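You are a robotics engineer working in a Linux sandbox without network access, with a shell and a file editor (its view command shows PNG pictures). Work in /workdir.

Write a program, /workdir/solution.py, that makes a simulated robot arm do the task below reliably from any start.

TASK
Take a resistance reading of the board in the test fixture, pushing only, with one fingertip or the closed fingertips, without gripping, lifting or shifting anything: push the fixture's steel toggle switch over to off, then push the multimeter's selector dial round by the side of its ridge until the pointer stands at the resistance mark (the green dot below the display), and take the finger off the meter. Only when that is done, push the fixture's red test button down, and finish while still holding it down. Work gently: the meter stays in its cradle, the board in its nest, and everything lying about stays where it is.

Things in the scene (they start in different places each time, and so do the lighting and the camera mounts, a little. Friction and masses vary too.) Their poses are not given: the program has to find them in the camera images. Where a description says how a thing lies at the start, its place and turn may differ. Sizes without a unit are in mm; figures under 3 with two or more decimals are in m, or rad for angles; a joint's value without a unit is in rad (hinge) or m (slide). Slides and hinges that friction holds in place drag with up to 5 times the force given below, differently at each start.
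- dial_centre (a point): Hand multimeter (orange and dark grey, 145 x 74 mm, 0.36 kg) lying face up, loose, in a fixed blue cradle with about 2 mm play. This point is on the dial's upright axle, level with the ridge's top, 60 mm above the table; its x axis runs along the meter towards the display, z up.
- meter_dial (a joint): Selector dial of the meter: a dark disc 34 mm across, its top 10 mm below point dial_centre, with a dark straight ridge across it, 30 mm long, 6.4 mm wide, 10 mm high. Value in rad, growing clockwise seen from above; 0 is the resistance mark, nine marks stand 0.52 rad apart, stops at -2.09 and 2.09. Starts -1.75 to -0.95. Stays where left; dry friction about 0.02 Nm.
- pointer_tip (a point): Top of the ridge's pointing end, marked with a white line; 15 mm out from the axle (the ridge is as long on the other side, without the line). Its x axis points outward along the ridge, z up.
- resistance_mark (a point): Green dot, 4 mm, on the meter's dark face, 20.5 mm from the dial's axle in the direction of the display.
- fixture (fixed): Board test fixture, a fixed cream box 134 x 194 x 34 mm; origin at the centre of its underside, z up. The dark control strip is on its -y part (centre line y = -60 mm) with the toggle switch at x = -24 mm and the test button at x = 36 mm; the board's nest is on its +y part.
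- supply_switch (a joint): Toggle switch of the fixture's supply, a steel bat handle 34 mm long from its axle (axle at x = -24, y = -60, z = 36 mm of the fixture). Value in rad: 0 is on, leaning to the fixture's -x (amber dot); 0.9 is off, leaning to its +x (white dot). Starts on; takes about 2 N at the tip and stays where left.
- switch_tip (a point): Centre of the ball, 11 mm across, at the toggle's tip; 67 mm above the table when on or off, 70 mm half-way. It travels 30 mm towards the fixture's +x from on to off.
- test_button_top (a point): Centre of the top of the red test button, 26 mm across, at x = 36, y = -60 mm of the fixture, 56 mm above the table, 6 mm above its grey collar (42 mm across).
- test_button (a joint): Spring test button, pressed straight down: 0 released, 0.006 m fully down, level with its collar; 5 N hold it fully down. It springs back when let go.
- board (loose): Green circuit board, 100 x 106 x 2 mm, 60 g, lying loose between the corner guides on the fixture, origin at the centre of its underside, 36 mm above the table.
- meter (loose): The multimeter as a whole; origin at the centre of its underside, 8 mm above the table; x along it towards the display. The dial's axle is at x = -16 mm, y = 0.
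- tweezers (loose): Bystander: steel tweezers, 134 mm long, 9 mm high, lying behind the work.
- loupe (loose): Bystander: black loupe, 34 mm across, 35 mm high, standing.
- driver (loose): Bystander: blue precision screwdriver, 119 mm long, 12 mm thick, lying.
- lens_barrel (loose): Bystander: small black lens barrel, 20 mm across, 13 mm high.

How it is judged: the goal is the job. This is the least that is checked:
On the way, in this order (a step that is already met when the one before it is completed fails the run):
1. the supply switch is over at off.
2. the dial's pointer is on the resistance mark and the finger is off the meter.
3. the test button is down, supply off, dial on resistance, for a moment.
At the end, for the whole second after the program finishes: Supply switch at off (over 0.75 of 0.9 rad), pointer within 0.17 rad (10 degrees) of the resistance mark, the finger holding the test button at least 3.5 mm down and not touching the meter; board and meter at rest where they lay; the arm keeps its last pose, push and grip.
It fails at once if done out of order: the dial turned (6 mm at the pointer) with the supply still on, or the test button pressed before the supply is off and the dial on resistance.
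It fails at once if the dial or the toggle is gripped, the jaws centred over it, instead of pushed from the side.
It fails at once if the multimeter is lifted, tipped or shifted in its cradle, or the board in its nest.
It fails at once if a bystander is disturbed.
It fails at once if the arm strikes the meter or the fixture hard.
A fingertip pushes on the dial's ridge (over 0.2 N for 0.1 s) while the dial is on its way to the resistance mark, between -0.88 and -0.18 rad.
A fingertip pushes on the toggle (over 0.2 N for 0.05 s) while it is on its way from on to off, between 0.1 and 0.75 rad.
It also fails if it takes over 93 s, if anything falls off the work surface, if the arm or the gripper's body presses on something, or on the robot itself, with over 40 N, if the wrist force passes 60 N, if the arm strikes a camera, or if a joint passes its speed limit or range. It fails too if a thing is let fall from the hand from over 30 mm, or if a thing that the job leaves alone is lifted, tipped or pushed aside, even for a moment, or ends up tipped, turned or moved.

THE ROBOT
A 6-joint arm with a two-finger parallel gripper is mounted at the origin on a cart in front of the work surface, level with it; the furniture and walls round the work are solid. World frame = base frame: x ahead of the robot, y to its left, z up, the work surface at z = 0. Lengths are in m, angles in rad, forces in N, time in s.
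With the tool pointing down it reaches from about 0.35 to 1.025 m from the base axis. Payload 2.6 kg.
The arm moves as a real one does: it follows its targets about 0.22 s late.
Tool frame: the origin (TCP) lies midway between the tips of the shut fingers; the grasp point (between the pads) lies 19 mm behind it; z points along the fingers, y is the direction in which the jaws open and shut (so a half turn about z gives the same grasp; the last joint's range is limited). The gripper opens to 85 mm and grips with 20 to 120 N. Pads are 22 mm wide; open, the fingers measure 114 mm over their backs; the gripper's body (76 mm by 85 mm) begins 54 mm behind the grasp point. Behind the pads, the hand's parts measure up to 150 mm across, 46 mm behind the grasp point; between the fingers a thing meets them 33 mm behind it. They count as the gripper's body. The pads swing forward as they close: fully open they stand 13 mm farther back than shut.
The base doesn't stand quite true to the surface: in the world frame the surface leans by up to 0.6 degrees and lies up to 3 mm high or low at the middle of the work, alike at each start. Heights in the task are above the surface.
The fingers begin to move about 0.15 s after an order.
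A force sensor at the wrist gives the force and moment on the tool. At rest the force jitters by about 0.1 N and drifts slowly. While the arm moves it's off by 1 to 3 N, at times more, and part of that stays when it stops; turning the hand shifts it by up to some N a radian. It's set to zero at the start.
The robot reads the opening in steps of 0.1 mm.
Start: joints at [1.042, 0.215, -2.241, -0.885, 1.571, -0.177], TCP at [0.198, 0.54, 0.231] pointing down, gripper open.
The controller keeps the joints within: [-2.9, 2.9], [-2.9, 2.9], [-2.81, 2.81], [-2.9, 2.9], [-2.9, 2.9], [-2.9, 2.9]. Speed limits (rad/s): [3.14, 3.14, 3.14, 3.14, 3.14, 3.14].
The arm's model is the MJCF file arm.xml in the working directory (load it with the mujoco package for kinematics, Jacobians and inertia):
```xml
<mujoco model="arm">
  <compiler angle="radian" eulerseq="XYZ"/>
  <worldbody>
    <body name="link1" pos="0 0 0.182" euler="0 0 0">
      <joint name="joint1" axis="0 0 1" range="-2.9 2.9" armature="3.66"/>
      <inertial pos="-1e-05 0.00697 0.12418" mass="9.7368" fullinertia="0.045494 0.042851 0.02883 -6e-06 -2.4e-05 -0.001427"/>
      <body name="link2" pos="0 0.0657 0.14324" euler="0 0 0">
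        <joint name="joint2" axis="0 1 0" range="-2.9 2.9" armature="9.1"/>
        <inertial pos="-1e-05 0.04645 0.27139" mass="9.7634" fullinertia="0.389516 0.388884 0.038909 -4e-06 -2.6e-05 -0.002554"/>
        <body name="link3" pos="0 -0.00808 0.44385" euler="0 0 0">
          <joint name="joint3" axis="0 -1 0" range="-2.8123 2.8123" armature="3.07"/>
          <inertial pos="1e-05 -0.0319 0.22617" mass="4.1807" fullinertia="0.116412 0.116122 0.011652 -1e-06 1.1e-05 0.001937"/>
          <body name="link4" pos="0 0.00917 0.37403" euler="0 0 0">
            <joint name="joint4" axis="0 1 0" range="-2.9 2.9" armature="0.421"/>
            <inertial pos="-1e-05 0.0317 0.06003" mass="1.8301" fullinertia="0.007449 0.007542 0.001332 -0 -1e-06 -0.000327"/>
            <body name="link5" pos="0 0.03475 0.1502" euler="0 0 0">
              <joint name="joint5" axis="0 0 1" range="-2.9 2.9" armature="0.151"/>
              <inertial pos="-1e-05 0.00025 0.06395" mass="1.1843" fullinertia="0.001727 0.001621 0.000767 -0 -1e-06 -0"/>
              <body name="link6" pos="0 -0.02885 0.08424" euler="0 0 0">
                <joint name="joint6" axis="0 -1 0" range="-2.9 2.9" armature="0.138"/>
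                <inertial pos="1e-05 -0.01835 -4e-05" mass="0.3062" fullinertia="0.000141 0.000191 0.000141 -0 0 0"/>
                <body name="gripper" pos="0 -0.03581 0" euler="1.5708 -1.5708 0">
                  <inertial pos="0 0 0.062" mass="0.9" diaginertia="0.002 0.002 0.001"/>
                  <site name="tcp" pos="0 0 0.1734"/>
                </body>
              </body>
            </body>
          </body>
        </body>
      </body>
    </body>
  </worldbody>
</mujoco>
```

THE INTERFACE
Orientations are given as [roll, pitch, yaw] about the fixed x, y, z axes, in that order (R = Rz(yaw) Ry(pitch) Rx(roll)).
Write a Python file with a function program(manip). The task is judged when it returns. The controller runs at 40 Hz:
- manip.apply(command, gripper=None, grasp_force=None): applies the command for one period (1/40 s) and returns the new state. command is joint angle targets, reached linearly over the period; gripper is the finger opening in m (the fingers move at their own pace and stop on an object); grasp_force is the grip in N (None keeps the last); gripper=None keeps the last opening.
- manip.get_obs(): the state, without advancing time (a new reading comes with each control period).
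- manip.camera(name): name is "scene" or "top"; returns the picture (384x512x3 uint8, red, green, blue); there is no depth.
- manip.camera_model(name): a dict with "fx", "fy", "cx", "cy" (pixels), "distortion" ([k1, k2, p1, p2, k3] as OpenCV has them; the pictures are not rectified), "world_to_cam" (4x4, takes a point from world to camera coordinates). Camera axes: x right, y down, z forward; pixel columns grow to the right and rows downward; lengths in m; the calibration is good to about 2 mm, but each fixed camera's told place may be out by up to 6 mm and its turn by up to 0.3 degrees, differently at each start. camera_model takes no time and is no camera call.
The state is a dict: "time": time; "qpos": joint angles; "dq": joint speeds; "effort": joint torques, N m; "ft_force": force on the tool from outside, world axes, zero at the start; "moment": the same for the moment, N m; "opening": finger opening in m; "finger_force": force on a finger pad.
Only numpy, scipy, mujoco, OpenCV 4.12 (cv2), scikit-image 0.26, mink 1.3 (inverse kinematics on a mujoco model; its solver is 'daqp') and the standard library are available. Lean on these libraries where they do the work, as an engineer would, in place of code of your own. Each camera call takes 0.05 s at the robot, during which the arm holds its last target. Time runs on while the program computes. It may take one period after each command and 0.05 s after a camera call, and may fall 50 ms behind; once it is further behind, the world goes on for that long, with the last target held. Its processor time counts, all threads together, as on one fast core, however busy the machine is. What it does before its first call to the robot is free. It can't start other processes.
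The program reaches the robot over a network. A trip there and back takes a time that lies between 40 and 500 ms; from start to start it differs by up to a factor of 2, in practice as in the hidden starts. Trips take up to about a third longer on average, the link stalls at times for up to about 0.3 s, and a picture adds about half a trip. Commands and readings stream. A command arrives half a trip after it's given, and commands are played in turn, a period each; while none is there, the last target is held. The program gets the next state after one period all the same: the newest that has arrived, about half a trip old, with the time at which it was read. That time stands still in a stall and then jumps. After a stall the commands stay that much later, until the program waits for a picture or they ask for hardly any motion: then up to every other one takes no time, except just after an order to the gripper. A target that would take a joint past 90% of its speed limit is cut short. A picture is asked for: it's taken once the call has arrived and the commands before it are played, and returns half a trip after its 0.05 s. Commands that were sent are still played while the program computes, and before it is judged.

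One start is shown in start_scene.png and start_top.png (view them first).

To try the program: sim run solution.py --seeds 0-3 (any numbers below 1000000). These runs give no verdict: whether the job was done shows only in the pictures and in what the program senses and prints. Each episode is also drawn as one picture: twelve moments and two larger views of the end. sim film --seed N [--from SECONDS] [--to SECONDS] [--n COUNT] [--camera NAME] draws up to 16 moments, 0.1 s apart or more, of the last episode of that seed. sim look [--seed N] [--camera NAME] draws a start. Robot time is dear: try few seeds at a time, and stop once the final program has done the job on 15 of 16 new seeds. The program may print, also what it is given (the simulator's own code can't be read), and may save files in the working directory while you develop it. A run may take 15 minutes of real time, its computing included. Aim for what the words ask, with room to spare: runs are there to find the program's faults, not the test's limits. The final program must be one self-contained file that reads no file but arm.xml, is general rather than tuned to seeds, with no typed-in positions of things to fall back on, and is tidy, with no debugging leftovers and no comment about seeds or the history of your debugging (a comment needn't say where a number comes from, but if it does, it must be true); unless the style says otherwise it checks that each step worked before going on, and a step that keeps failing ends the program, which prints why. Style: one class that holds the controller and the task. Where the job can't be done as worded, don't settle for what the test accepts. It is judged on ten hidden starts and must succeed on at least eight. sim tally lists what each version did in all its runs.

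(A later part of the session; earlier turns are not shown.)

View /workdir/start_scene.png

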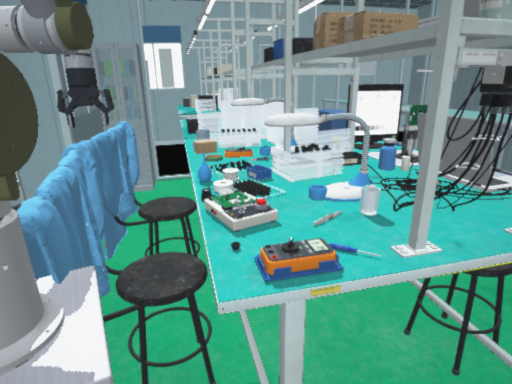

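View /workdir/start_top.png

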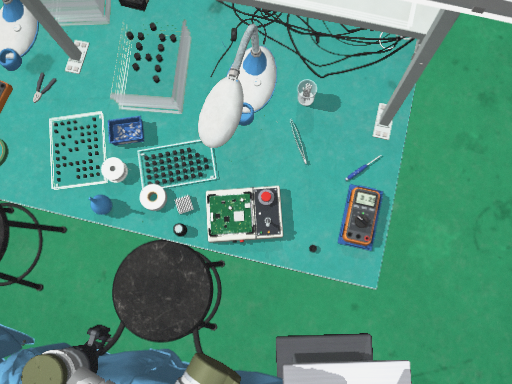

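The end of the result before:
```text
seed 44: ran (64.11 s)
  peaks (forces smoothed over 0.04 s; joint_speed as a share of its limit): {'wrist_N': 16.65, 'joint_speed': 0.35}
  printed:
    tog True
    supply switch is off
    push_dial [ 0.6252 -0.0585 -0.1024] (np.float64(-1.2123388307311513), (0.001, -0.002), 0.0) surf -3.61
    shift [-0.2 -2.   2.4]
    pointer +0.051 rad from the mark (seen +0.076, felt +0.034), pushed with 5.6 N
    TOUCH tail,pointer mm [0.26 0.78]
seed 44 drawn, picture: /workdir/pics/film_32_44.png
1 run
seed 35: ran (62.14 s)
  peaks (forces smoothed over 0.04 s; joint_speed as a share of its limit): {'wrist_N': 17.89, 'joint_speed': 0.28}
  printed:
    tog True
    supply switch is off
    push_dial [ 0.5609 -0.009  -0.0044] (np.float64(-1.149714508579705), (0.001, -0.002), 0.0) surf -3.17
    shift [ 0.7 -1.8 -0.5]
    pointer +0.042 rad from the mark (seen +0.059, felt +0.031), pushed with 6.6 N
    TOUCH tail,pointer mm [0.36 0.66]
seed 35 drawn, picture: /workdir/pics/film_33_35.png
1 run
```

```bash
cd /workdir; sim run solution.py --seeds 100-103 | grep -v printed; sim run solution.py --seeds 104-107| grep -v printed
```

```text
seed 100: ran (55.83 s)
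  peaks (forces smoothed over 0.04 s; joint_speed as a share of its limit): {'wrist_N': 14.68, 'joint_speed': 0.36}
    supply switch is off
    pointer -0.063 rad from the mark (seen -0.076, felt -0.054), pushed with 9.6 N
    holding the test button 5.9 mm beyond the first touch, with 9.9 N
seed 101: ran (55.4 s)
  peaks (forces smoothed over 0.04 s; joint_speed as a share of its limit): {'wrist_N': 14.73, 'joint_speed': 0.35}
    supply switch is off
    pointer -0.035 rad from the mark (seen -0.074, felt -0.010), pushed with 6.6 N
    holding the test button 5.5 mm beyond the first touch, with 10.0 N
seed 102: ran (56.55 s)
  peaks (forces smoothed over 0.04 s; joint_speed as a share of its limit): {'wrist_N': 11.89, 'joint_speed': 0.38}
    supply switch is off
    pointer +0.004 rad from the mark (seen +0.023, felt -0.009), pushed with 7.9 N
    holding the test button 6.0 mm beyond the first touch, with 9.4 N
seed 103: ran (57.12 s)
  peaks (forces smoothed over 0.04 s; joint_speed as a share of its limit): {'wrist_N': 10.47, 'joint_speed': 0.38}
    supply switch is off
    pointer -0.018 rad from the mark (seen -0.019, felt -0.018), pushed with 9.1 N
    holding the test button 6.1 mm beyond the first touch, with 8.9 N
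seed 100 drawn, picture: /workdir/pics/film_37_100.png
seed 101 drawn, picture: /workdir/pics/film_37_101.png
seed 102 drawn, picture: /workdir/pics/film_37_102.png
seed 103 drawn, picture: /workdir/pics/film_37_103.png
4 run
seed 104: ran (56.51 s)
  peaks (forces smoothed over 0.04 s; joint_speed as a share of its limit): {'wrist_N': 17.14, 'joint_speed': 0.37}
    supply switch is off
    pointer -0.009 rad from the mark (seen +0.000, felt -0.016), pushed with 9.4 N
    holding the test button 6.1 mm beyond the first touch, with 8.2 N
seed 105: ran (56.95 s)
  peaks (forces smoothed over 0.04 s; joint_speed as a share of its limit): {'wrist_N': 12.17, 'joint_speed': 0.35}
    supply switch is off
    pointer +0.018 rad from the mark (seen +0.044, felt +0.001), pushed with 5.8 N
    holding the test button 6.1 mm beyond the first touch, with 9.4 N
seed 106: ran (58.23 s)
  peaks (forces smoothed over 0.04 s; joint_speed as a share of its limit): {'wrist_N': 13.51, 'joint_speed': 0.32}
    supply switch is off
    pointer -0.002 rad from the mark (seen -0.018, felt +0.009), pushed with 7.9 N
    holding the test button 5.9 mm beyond the first touch, with 9.1 N
seed 107: ran (57.23 s)
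  peaks (forces smoothed over 0.04 s; joint_speed as a share of its limit): {'wrist_N': 16.16, 'joint_speed': 0.36}
    supply switch is off
    pointer +0.021 rad from the mark (seen +0.020, felt +0.022), pushed with 8.4 N
    holding the test button 6.0 mm beyond the first touch, with 9.3 N
seed 104 drawn, picture: /workdir/pics/film_41_104.png
seed 105 drawn, picture: /workdir/pics/film_41_105.png
seed 106 drawn, picture: /workdir/pics/film_41_106.png
seed 107 drawn, picture: /workdir/pics/film_41_107.png
4 run
```

```bash
cd /workdir; sim run solution.py --seeds 108-111 | grep -v 'printed\|drawn'; sim run solution.py --seeds 112-115| grep -v 'printed\|drawn'; sim tally | tail -4
python - <<'E'
import cv2,glob,numpy as np
o=[]
for s in range(100,116):
    im=cv2.imread(glob.glob(f'/workdir/pics/film_*_{s}.png')[0])
    a=cv2.resize(im[820:1000,270:460],None,fx=2.3,fy=2.3,interpolation=cv2.INTER_CUBIC);b=cv2.resize(im[875:1000,835:1025],None,fx=2.3,fy=2.3,interpolation=cv2.INTER_CUBIC)
    c=np.clip(np.vstack([a,b])*1.35,0,255).astype('u1');cv2.putText(c,str(s),(4,20),0,.7,(0,255,255),2);o.append(c)
cv2.imwrite('/workdir/m.png',np.vstack([np.hstack(o[:4]),np.hstack(o[4:8])]));cv2.imwrite('/workdir/m2.png',np.vstack([np.hstack(o[8:12]),np.hstack(o[12:])]))
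E
```

View /workdir/m.png

View /workdir/m2.png

```bash
cd /workdir; sed -n 1,110p solution.py; echo ...; sed -n '/def tcp/,$p' solution.py
```

```text
seed 108: ran (56.44 s)
  peaks (forces smoothed over 0.04 s; joint_speed as a share of its limit): {'wrist_N': 16.97, 'joint_speed': 0.3}
    supply switch is off
    pointer +0.030 rad from the mark (seen +0.041, felt +0.023), pushed with 6.5 N
    holding the test button 5.4 mm beyond the first touch, with 9.2 N
seed 109: ran (58.71 s)
  peaks (forces smoothed over 0.04 s; joint_speed as a share of its limit): {'wrist_N': 10.88, 'joint_speed': 0.39}
    supply switch is off
    pointer +0.007 rad from the mark (seen +0.016, felt +0.001), pushed with 8.2 N
    holding the test button 6.0 mm beyond the first touch, with 9.4 N
seed 110: ran (57.82 s)
  peaks (forces smoothed over 0.04 s; joint_speed as a share of its limit): {'wrist_N': 14.2, 'joint_speed': 0.34}
    supply switch is off
    pointer +0.048 rad from the mark (seen +0.128, felt -0.006), pushed with 10.0 N
    holding the test button 6.0 mm beyond the first touch, with 9.5 N
seed 111: ran (11.29 s)
  peaks (forces smoothed over 0.04 s; joint_speed as a share of its limit): {'wrist_N': 1.24, 'joint_speed': 0.29}
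    Stopped: the top camera does not see the wrist cap
4 run
seed 112: ran (57.53 s)
  peaks (forces smoothed over 0.04 s; joint_speed as a share of its limit): {'wrist_N': 11.26, 'joint_speed': 0.32}
    supply switch is off
    pointer -0.020 rad from the mark (seen -0.019, felt -0.020), pushed with 8.0 N
    holding the test button 5.7 mm beyond the first touch, with 9.3 N
seed 113: ran (58.38 s)
  peaks (forces smoothed over 0.04 s; joint_speed as a share of its limit): {'wrist_N': 11.15, 'joint_speed': 0.31}
    supply switch is off
    pointer -0.020 rad from the mark (seen -0.009, felt -0.028), pushed with 6.7 N
    holding the test button 5.6 mm beyond the first touch, with 9.6 N
seed 114: ran (55.69 s)
  peaks (forces smoothed over 0.04 s; joint_speed as a share of its limit): {'wrist_N': 16.47, 'joint_speed': 0.28}
    supply switch is off
    pointer +0.005 rad from the mark (seen +0.035, felt -0.014), pushed with 10.1 N
    holding the test button 6.1 mm beyond the first touch, with 10.1 N
seed 115: ran (56.46 s)
  peaks (forces smoothed over 0.04 s; joint_speed as a share of its limit): {'wrist_N': 12.2, 'joint_speed': 0.34}
    supply switch is off
    pointer +0.012 rad from the mark (seen +0.015, felt +0.010), pushed with 8.9 N
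    holding the test button 6.1 mm beyond the first touch, with 9.4 N
4 run
version 12, dev.py: 2 runs, on seeds 2-3; peak wrist force 18 N, highest fall 0 mm, largest shift of a thing to be left alone 3 mm
version 13, solution.py: 4 runs, on seeds 24,34,37,44; peak wrist force 17 N, highest fall 0 mm, largest shift of a thing to be left alone 3 mm
version 14, dev.py: 2 runs, on seeds 35,44; peak wrist force 18 N, highest fall 0 mm, largest shift of a thing to be left alone 2 mm
version 15, solution.py as it stands: 16 runs, on seeds 100-115; peak wrist force 17 N, highest fall 0 mm, largest shift of a thing to be left alone 3 mm
```

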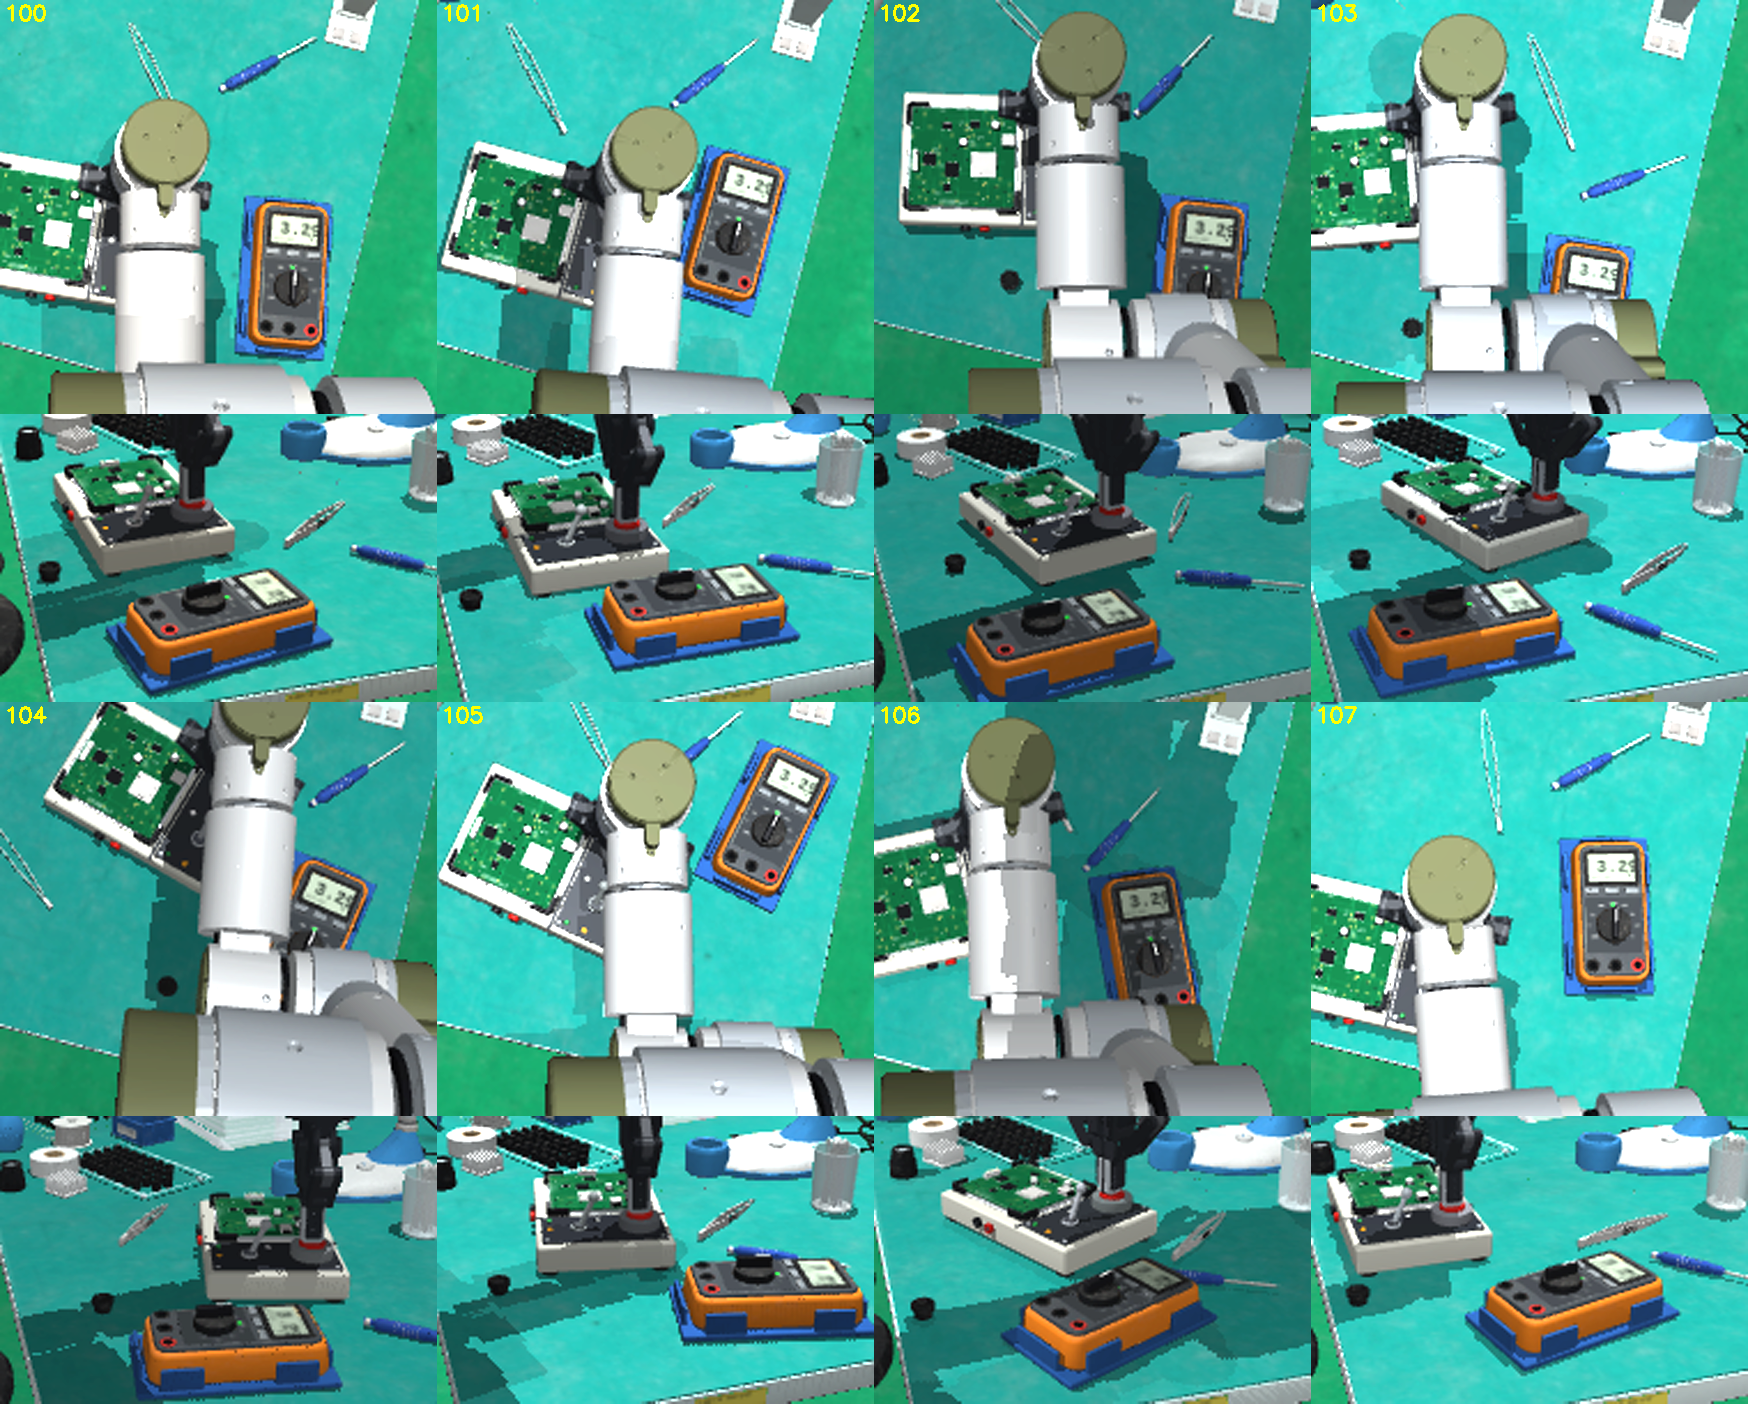

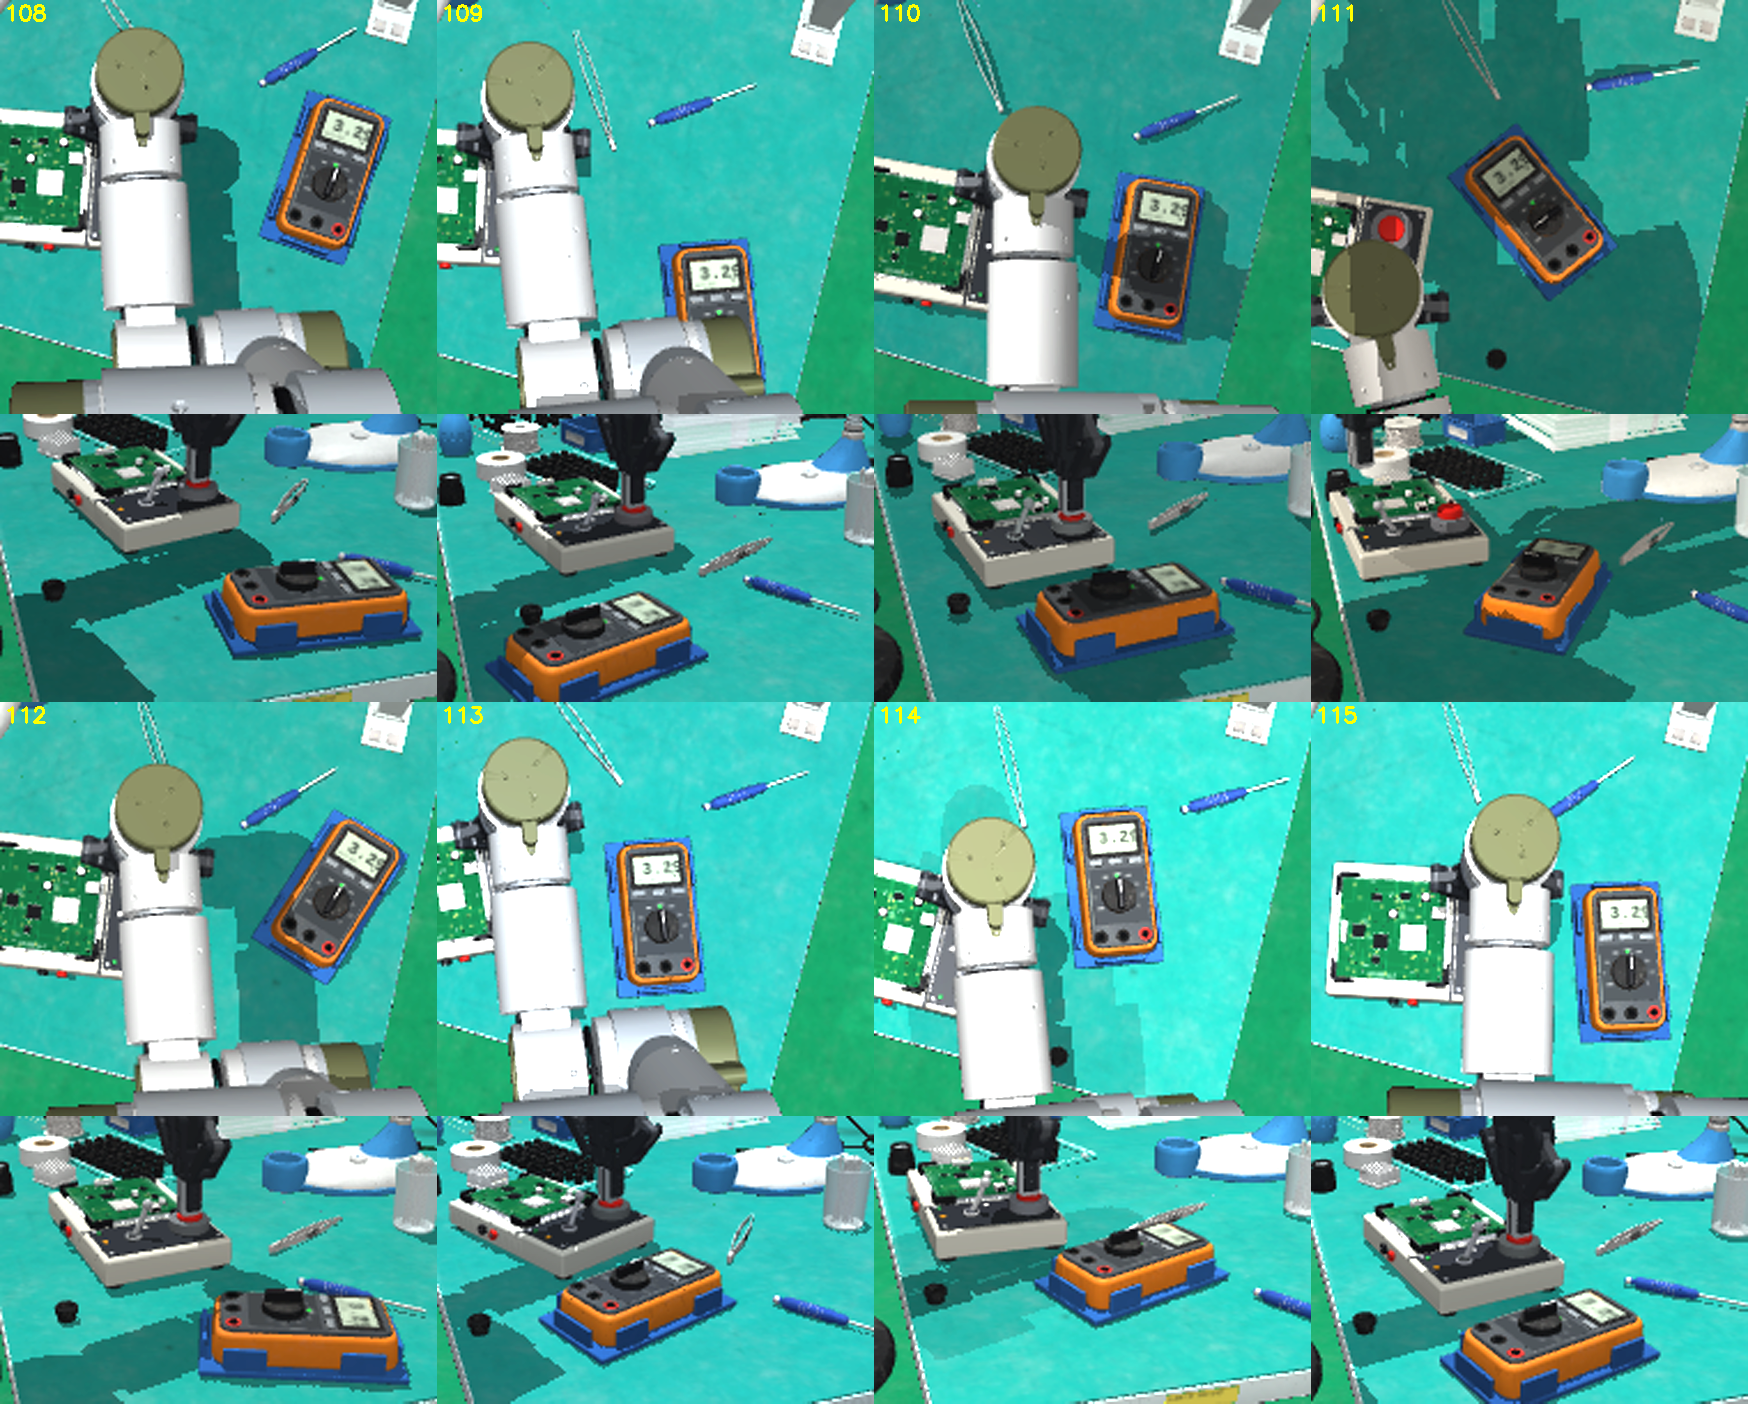

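```text
"""Resistance reading: supply toggle off, dial to the green mark, hold the test button.

The closed fingertips point straight down and push with their narrow side.  The top
camera, corrected against the arm's own wrist cap, finds the things and checks each step;
the wrist force sensor guards every move that touches something.
"""
from collections import deque
from contextlib import contextmanager

import cv2
import mink
import mujoco
import numpy as np
from scipy.ndimage import map_coordinates
from scipy.optimize import least_squares
from scipy.spatial.transform import Rotation

DT = 1 / 40
UP = np.array([0.0, 0.0, 1.0])

# Hand
PAD_HALF_WIDTH = 0.011      # TCP to the pushing side of the closed pads, along tool x
PAD_OFFSET = 0.003          # contact point along tool y: the middle of one pad
CAP_HEIGHT = 0.2835          # TCP to the flat top of the olive wrist cap
CAP_RADIUS = 0.034
TRAVEL_Z = 0.11             # clears the fixture, the meter and the bystanders

# Tracking under load
TRACKING_DELAY = 0.38       # s from a command to the reading of its effect
TRIM_GAIN = 1.6             # 1/s
TRIM_LIMIT = 0.012          # rad

# Fixture, in its own frame
STRIP_Y = -0.060
STRIP_Z = 0.035
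BUTTON_X = 0.036
BUTTON_Z = 0.056
BUTTON_RADIUS = 0.013
BUTTON_STROKE = 0.006
TOGGLE_X = -0.024
TOGGLE_AXLE_Z = 0.036
TOGGLE_LENGTH = 0.034
TOGGLE_LEAN = 0.45          # rad either side of upright
TOGGLE_THROW = TOGGLE_LENGTH * np.sin(TOGGLE_LEAN)
BALL_Z = 0.067
BALL_RADIUS = 0.0055

# Meter, in its own frame
METER_SIZE = (0.145, 0.074)
CRADLE_PLAY = 0.002
FACE_Z = 0.042
DIAL_X = -0.016
DISC_Z = 0.050
RIDGE_Z = 0.060
RIDGE_HALF_LENGTH = 0.015
RIDGE_HALF_WIDTH = 0.0032

# Pushing
TOUCH_FORCE = 1.5           # N, clear of the sensor's errors in slow moves
JAM_FORCE = 20.0            # N, well above the stiffest toggle or dial
BUTTON_FORCE = 6.0          # N, a little more than holds the button fully down
BALL_OVERLAP = 0.008        # fingertips below the ball's centre at half travel
PAD_LEAN = 0.2              # rad between the pad's side and the ridge's side
DIAL_RUN_UP = 0.38          # rad swept before the pad meets the ridge
HIGH_CLEARANCE = 0.006      # fingertips over the disc at the start of a sweep
LOW_CLEARANCE = 0.002       # and at its end
DIAL_SPEED = 0.25           # rad/s
CONTACT_GIVE = 0.00013      # m/N that pad and ridge yield, unseen by the joints
DIAL_AIM = 0.07             # rad; farther off than this, the dial is pushed again
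DIAL_TOLERANCE = 0.11       # rad; farther off than this after the last push is a failure
ATTEMPTS = 3


class StepFailed(Exception):
    """A step of the job could not be done."""


class ResistanceReading:
    """Controller and task.  A planar pose is (x, y, yaw) in the world frame."""

    def __init__(self, manip):
        self.model = mujoco.MjModel.from_xml_path("arm.xml")
        self.data = mujoco.MjData(self.model)
        self.ik = mink.Configuration(self.model)
        self.ik_task = mink.FrameTask("tcp", "site", position_cost=1.0, orientation_cost=0.3)
        self.ik_limits = [mink.ConfigurationLimit(self.model)]

        self.manip = manip
        self.state = manip.get_obs()
        self.ik.update(self.state["qpos"])
        self.target, turn = self.tcp()
        self.yaw = np.arctan2(turn[1, 0], turn[0, 0])
        self.forces = deque([self.state["ft_force"]], maxlen=10)
        self.force_zero = np.zeros(3)
        self.trail = deque(maxlen=40)
        self.stale_periods = 0
        self.planned = deque([self.ik.q], maxlen=round(TRACKING_DELAY / DT))
        self.trimming = False
        self.trim = np.zeros(6)
        self.surface_z = 0.0
        self.dial_drag = 0.0
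        self.set_camera(manip.camera_model("top"))

    # ------------------------------------------------------------------ geometry

    @staticmethod
    def heading(angle):
        return np.array([np.cos(angle), np.sin(angle), 0.0])

    @staticmethod
...
    def tcp(self):
        """Measured position of the TCP and orientation of the tool."""
        self.data.qpos[:] = self.state["qpos"]
        mujoco.mj_kinematics(self.model, self.data)
        site = self.data.site("tcp")
        return site.xpos.copy(), site.xmat.reshape(3, 3).copy()

    def force(self, periods=3):
        """Wrist force since the last tare, averaged over the last few periods."""
        return np.mean(list(self.forces)[-periods:], axis=0) - self.force_zero

    def command(self, position, yaw):
        """Send one period's target, with the closed fingers pointing down."""
        self.target, self.yaw = np.array(position), yaw
        self.ik_task.set_target(mink.SE3.from_rotation_and_translation(
            mink.SO3.from_rpy_radians(np.pi, 0.0, yaw), self.target))
        for _ in range(2):
            self.ik.integrate_inplace(mink.solve_ik(self.ik, [self.ik_task], DT, "daqp",
                                                    damping=1e-8, limits=self.ik_limits), DT)
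        self.planned.append(self.ik.q)
        if not self.trimming:
            self.trim *= 0.9
        elif not self.stale_periods:
            error = self.planned[0] - self.state["qpos"]
            self.trim = np.clip(self.trim + TRIM_GAIN * DT * error, -TRIM_LIMIT, TRIM_LIMIT)
        last_time = self.state["time"]
        self.state = self.manip.apply(self.ik.q + self.trim)
        self.stale_periods = self.stale_periods + 1 if self.state["time"] == last_time else 0
        self.forces.append(self.state["ft_force"])
        self.trail.append(self.tcp()[0])

    @contextmanager
    def trimmed(self):
        """Integrate away the joint errors that load and joint friction cause during a push."""
        self.trimming = True
        try:
            yield
        finally:
            self.trimming = False

    def hold(self, seconds):
        for _ in range(round(seconds / DT)):
            self.command(self.target, self.yaw)

    def settle(self):
        """Wait until the arm has caught up with its target and stands still."""
        calm = 0
        for _ in range(round(2.0 / DT)):
            self.hold(DT)
            arrived = np.abs(self.state["qpos"] - self.ik.q).max() < 0.01
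            still = np.abs(self.state["dq"]).max() < 0.004 and not self.stale_periods
            calm = calm + 1 if arrived and still else 0
            if calm >= 3:
                return

    def tare(self):
        self.settle()
        self.hold(0.15)
        self.force_zero = np.mean(list(self.forces)[-8:], axis=0)

    def move(self, position, yaw=None, speed=0.25):
        """Smooth straight move through free space."""
        start, start_yaw = self.target, self.yaw
        turn = 0.0 if yaw is None else yaw - start_yaw
        distance = np.linalg.norm(position - start)
        seconds = max(0.3, 1.5 * distance / speed, np.sqrt(6 * distance / 0.8), abs(turn) / 0.9)
        for u in np.linspace(0, 1, round(seconds / DT) + 1)[1:]:
            u = u * u * (3 - 2 * u)
            self.command(start + u * (position - start), start_yaw + u * turn)

    def rise(self):
        self.move(np.array([*self.target[:2], max(self.target[2], TRAVEL_Z)]), speed=0.15)

    def back_off(self, forward):
        """Leave a thing that was pushed along `forward`, without dragging it upward.
        Returns the farthest point that the TCP reached."""
        self.move(self.target - 0.007 * forward, speed=0.03)
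        self.hold(0.3)
        farthest = max(self.trail, key=lambda point: point @ forward)
        self.rise()
        return farthest

    def travel(self, position, yaw=None):
        """Go up, then across to above `position`."""
        if self.target[2] < TRAVEL_Z:
            self.rise()
        self.move(np.array([*position[:2], max(position[2], TRAVEL_Z)]), yaw)

    def tool_yaw(self, direction, position, sweep=0.0):
        """The nearest yaw that puts tool x along `direction`, either way round, and leaves
        the last joint room to turn on by `sweep`."""
        bearing = np.arctan2(position[1], position[0])
        yaws = bearing + self.wrap(direction - bearing, np.pi) + np.pi * np.array([-1, 0, 1])
        usable = yaws[np.maximum(np.abs(yaws - bearing), np.abs(yaws + sweep - bearing)) < 2.6]
        return usable[np.abs(usable - self.yaw).argmin()]

    def follow(self, path, seconds, stop):
        """Run along path(u) = (position, yaw), u from 0 to 1, pausing while the link stalls.
        Returns True as soon as stop() does, False at the end of the path."""
        for u in np.linspace(0, 1, max(round(seconds / DT), 1) + 1)[1:]:
            while self.stale_periods > 2:
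                self.hold(DT)
            self.command(*path(u))
            if stop():
                return True
        return False

    def glide(self, position, speed, stop):
        """Guarded straight move at a steady speed."""
        start, yaw = self.target, self.yaw
        return self.follow(lambda u: (start + u * (position - start), yaw),
                           np.linalg.norm(position - start) / speed, stop)

    def feel_down(self, lowest, speed):
        """Lower the fingertips until they touch; the height of the touch, None if none came."""
        self.tare()
        if not self.glide(np.array([*self.target[:2], lowest]), speed,
                          lambda: self.force(2)[2] > TOUCH_FORCE):
            return None
        return self.tcp()[0][2]

    def lower_beside(self, position, what):
        """Come down from above to `position`, where nothing should be touched."""
        self.move(position + 0.018 * UP, speed=0.12)
        self.tare()
        if self.glide(position, 0.013, lambda: self.force()[2] > 3.0):
            self.rise()
            raise StepFailed(f"the fingertips met something on the way down beside the {what}")

    # ------------------------------------------------------------------ task

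    def close_fingers(self):
        self.state = self.manip.apply(self.ik.q, gripper=0.0, grasp_force=60.0)

    def calibrate(self, toggle, dial):
        """Show the wrist cap to the top camera at two heights over the work."""
        middle = (toggle + dial) / 2
        stations = [(*(middle[:2] + [-0.06, 0.06]), 0.32), (*(middle[:2] + [-0.01, -0.08]), 0.32),
                    (*dial[:2], TRAVEL_Z), (*toggle[:2], TRAVEL_Z)]
        true_points, seen_points = [], []
        for station in stations:
            self.move(np.array(station), 0.0, speed=0.35)
            image = self.picture()
            position, turn = self.tcp()
            cap = position - CAP_HEIGHT * turn[:, 2]
            seen = self.find_cap(image, cap)
            if seen is not None:
                true_points.append(cap)
                seen_points.append(seen)
        if len(true_points) < 3:
            raise StepFailed("the top camera does not see the wrist cap")
        self.correct_camera(true_points, seen_points)

    def push_toggle(self, fixture):
        """Push the toggle's ball along the fixture's x until its stop is felt.  The pad rises
        and falls with the ball as it rolls: on a level path friction would wedge it."""
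        forward = self.heading(fixture[2])

        def behind_ball(lean):
            x = TOGGLE_X + TOGGLE_LENGTH * np.sin(lean) - BALL_RADIUS - PAD_HALF_WIDTH
            z = TOGGLE_AXLE_Z + TOGGLE_LENGTH * np.cos(lean) + BALL_RADIUS * lean - BALL_OVERLAP
            return self.place(fixture, x, STRIP_Y + PAD_OFFSET, z)

        def sweep(first, last, speed, limit):
            return self.follow(lambda u: (behind_ball(first + u * (last - first)), self.yaw),
                               (last - first) / speed, lambda: -self.force() @ forward > limit)

        run_up, nearly_off = -TOGGLE_LEAN - 0.22, TOGGLE_LEAN - 0.06
        start = behind_ball(run_up)
        self.travel(start, self.tool_yaw(fixture[2], start))
        self.lower_beside(start, "toggle")
        self.tare()
        with self.trimmed():
            if not sweep(run_up, nearly_off, 0.25, JAM_FORCE):
                drag = -self.force(10) @ forward
                sweep(nearly_off, TOGGLE_LEAN + 0.2, 0.07, drag + 2.5)
        self.back_off(forward)

    def switch_off(self, fixture, dial):
        for _ in range(ATTEMPTS):
            self.push_toggle(fixture)
            self.travel(dial)
            if self.toggle_is_off(self.picture(), fixture):
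                print("supply switch is off")
                return
        raise StepFailed("the supply switch does not go over to off")

    def look_at_dial(self, meter):
        """Stand aside and read the meter's pose and the dial's value."""
        dial = self.place(meter, DIAL_X, 0.0, RIDGE_Z)
        camera = np.linalg.inv(self.world_to_cam)[:3, 3]
        away = np.sign(dial[1] - camera[1])
        for aside in (0.12, 0.18):
            self.travel(dial + [-0.03, away * aside, 0.0])
            image = self.picture()
            pose, score = self.align_meter(image, meter)
            value = self.read_dial(image, pose) if score > 0.85 else None
            if value is not None:
                return pose, value
        raise StepFailed("the dial cannot be read")

    def ridge_frame(self, meter, value, sense):
        """Frame on the axle with x along the half of the ridge that is pushed: the pointer to
        turn clockwise (`sense` 1), the tail to turn back (-1).  Near the mark both pushes go
        the same way, so the meter stays against the same side of its cradle."""
        return self.shifted(meter, DIAL_X, 0.0, -value + (0.0 if sense > 0 else np.pi))

    def ridge_corner(self, meter, value, sense, height):
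        return self.place(self.ridge_frame(meter, value, sense), RIDGE_HALF_LENGTH,
                          sense * RIDGE_HALF_WIDTH, height)

    def at_ridge(self, meter, value, sense, clearance, lead=0.0):
        """TCP position and push direction that put one pad against the ridge's corner, or
        `lead` beyond it.  The pad leans away from the ridge, to push at the full radius."""
        outward = self.ridge_frame(meter, value, sense)[2] - sense * PAD_LEAN
        direction = outward - sense * np.pi / 2
        return (self.ridge_corner(meter, value, sense, DISC_Z + clearance)
                - PAD_OFFSET * self.heading(outward)
                + (lead - PAD_HALF_WIDTH) * self.heading(direction)), direction

    def measure_surface(self, meter, value):
        """Touch the dial's disc beside the ridge to learn how high the surface lies here."""
        first = value - DIAL_RUN_UP
        above, direction = self.at_ridge(meter, first, 1, HIGH_CLEARANCE)
        self.travel(above, self.tool_yaw(direction, above, first))
        self.lower_beside(above, "ridge")
        touch = self.feel_down(above[2] - 0.013, 0.002)
        self.command(self.target + 0.002 * UP, self.yaw)
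        self.move(self.target + 0.010 * UP)
        if touch is None:
            raise StepFailed("the dial's disc is not where it was seen")
        self.surface_z = touch - DISC_Z

    def push_dial(self, meter, value, slide, lead):
        """Sweep the pointer from `value` to the green mark.

        The meter is expected to `slide` (x, y) in its cradle, and the pad goes `lead` beyond
        the ridge's corner, plus what the contact gives.  The pad only ever sinks, so that its
        friction holds the meter down.
        Returns where the pad's side ended, its direction and the force along it.
        """
        sense = -np.sign(value)
        first, nearly_there = value - sense * DIAL_RUN_UP, -sense * 0.08

        def planned(angle):
            clearance = LOW_CLEARANCE + angle / first * (HIGH_CLEARANCE - LOW_CLEARANCE)
            seated = min(abs(angle - first) / min(abs(first), 0.85), 1.0)
            return self.at_ridge(self.shifted(meter, *np.multiply(seated, slide)), angle, sense,
                                 clearance, min(lead, seated * lead))

        start, direction = planned(first)
        end, forward = planned(0.0)[0], self.heading(direction + first)
        start_yaw = self.tool_yaw(direction, start, first)

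        def target(angle, give):
            position = planned(angle)[0] + give * forward
            position[2] = max(min(position[2], self.target[2], self.tcp()[0][2]), end[2])
            return position, start_yaw + first - angle

        def jammed():
            return np.linalg.norm(self.force()[:2]) > JAM_FORCE

        if np.linalg.norm(start - self.target) < 0.015:
            self.hold(0.3)
            self.move(start, start_yaw, speed=0.02)
        else:
            self.travel(start, start_yaw)
            self.lower_beside(start, "ridge")
        self.tare()
        with self.trimmed():
            stuck = self.follow(lambda u: target(first + u * (nearly_there - first), 0.0),
                                abs(nearly_there - first) / DIAL_SPEED, jammed)
            self.dial_drag = max(self.dial_drag, -self.force(10) @ forward)
            give = CONTACT_GIVE * self.dial_drag
            stuck = stuck or self.follow(lambda u: target((1 - u) * nearly_there, u * give),
                                         1.3, jammed)
            if not stuck:
                self.follow(lambda u: target(0.0, give), 1.5,
                            lambda: jammed() or (end - self.tcp()[0]) @ forward + give < 0.0004)
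        force = -self.force(10) @ forward
        reached = self.back_off(self.heading(direction + self.yaw - start_yaw))
        if stuck:
            raise StepFailed("the dial is jammed")
        return reached + PAD_HALF_WIDTH * forward, forward, force

    def push_and_check_dial(self, meter, value, slide, lead):
        """One push and a look.  Returns the meter's pose, the dial's value and the lead that
        the pad proved to need."""
        sense = -np.sign(value)
        pad, forward, force = self.push_dial(meter, value, slide, lead)
        meter, seen = self.look_at_dial(meter)
        # The white line is only a pixel wide, so where the pad stopped tells at least as much
        # as the picture does.  A pad that met nothing shows that the dial is at least that far on.
        beyond = (pad - self.ridge_corner(meter, seen, sense, RIDGE_Z)) @ forward
        felt = seen + sense * (beyond - CONTACT_GIVE * force) / RIDGE_HALF_LENGTH
        if abs(felt - seen) > 0.25:
            value, lead = seen, 0.0
        elif force > TOUCH_FORCE / 2:
            value = seen + 0.6 * (felt - seen)
            lead = sense * (felt - value) * RIDGE_HALF_LENGTH
        else:
            value, lead = sense * max(sense * seen, sense * felt), 0.0
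        print(f"pointer {value:+.3f} rad from the mark (seen {seen:+.3f}, felt {felt:+.3f}), "
              f"pushed with {force:.1f} N")
        return meter, value, lead

    def select_resistance(self, meter, image):
        value = self.read_dial(image, meter)
        if value is None or not -2.1 < value < -0.6:
            raise StepFailed("the dial's pointer is not to be seen in its starting range")
        self.measure_surface(meter, value)
        meter = self.align_meter(image, meter)[0]
        # The dial drags more than the cradle grips, so the first push takes up the play.
        slide, lead = (CRADLE_PLAY / 2, -CRADLE_PLAY), 0.0
        for _ in range(ATTEMPTS):
            meter, value, lead = self.push_and_check_dial(meter, value, slide, lead)
            if abs(value) < DIAL_AIM:
                break
            slide = (0.0, 0.0)
        if abs(value) > DIAL_TOLERANCE:
            raise StepFailed("the pointer does not come to rest on the resistance mark")

    def hold_button(self, fixture):
        """Press the test button to its stop, slowing down before it, and keep it there."""
        top = self.place(fixture, BUTTON_X, STRIP_Y, BUTTON_Z)
        self.travel(top, self.tool_yaw(fixture[2], top))
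        self.move(top + 0.006 * UP, speed=0.1)
        touch = self.feel_down(top[2] - 0.007, 0.003)
        if touch is None:
            raise StepFailed("the test button is not where it was seen")
        top[2] = touch
        for depth, speed in ((0.004, 0.004), (BUTTON_STROKE + 0.003, 0.001)):
            if self.glide(top - depth * UP, speed, lambda: self.force()[2] > BUTTON_FORCE):
                break
        self.hold(1.0)
        depth, force = touch - self.tcp()[0][2], self.force(10)[2]
        report = f"{depth * 1000:.1f} mm beyond the first touch, with {force:.1f} N"
        if depth < 0.0035 or force < 0.7 * BUTTON_FORCE:
            raise StepFailed(f"the test button is not properly down: {report}")
        print(f"holding the test button {report}")

    def run(self):
        self.close_fingers()
        image = self.picture()
        fixture, meter = self.find_fixture(image), self.find_meter(image)
        self.calibrate(self.place(fixture, TOGGLE_X - 0.03, STRIP_Y, BALL_Z),
                       self.place(meter, DIAL_X, 0.0, RIDGE_Z))
        if self.state["opening"] > 0.002:
            raise StepFailed("the fingers do not close")
        fixture, meter = self.find_fixture(image), self.find_meter(image)
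        self.switch_off(fixture, self.place(meter, DIAL_X, 0.0, RIDGE_Z))
        self.select_resistance(meter, image)
        self.hold_button(fixture)


def program(manip):
    try:
        ResistanceReading(manip).run()
    except StepFailed as reason:
        print(f"Stopped: {reason}")
```

```bash
cd /workdir; mkdir -p scratch; mv avg.py base.py bench.py cap.py dev.py dials.py dl.py ex?.py face.py grab.py off.py old.py show.py side.py tail*.py v.py T.npy m.png m2.png o.txt data scratch/; rm -rf __pycache__; grep -n "dbg\|seed\|pickle" solution.py; ls; sim tally | tail -1
```

```text
arm.xml
pics
scratch
solution.py
start_scene.png
start_top.png
version 15, solution.py as it stands: 16 runs, on seeds 100-115; peak wrist force 17 N, highest fall 0 mm, largest shift of a thing to be left alone 3 mm
```

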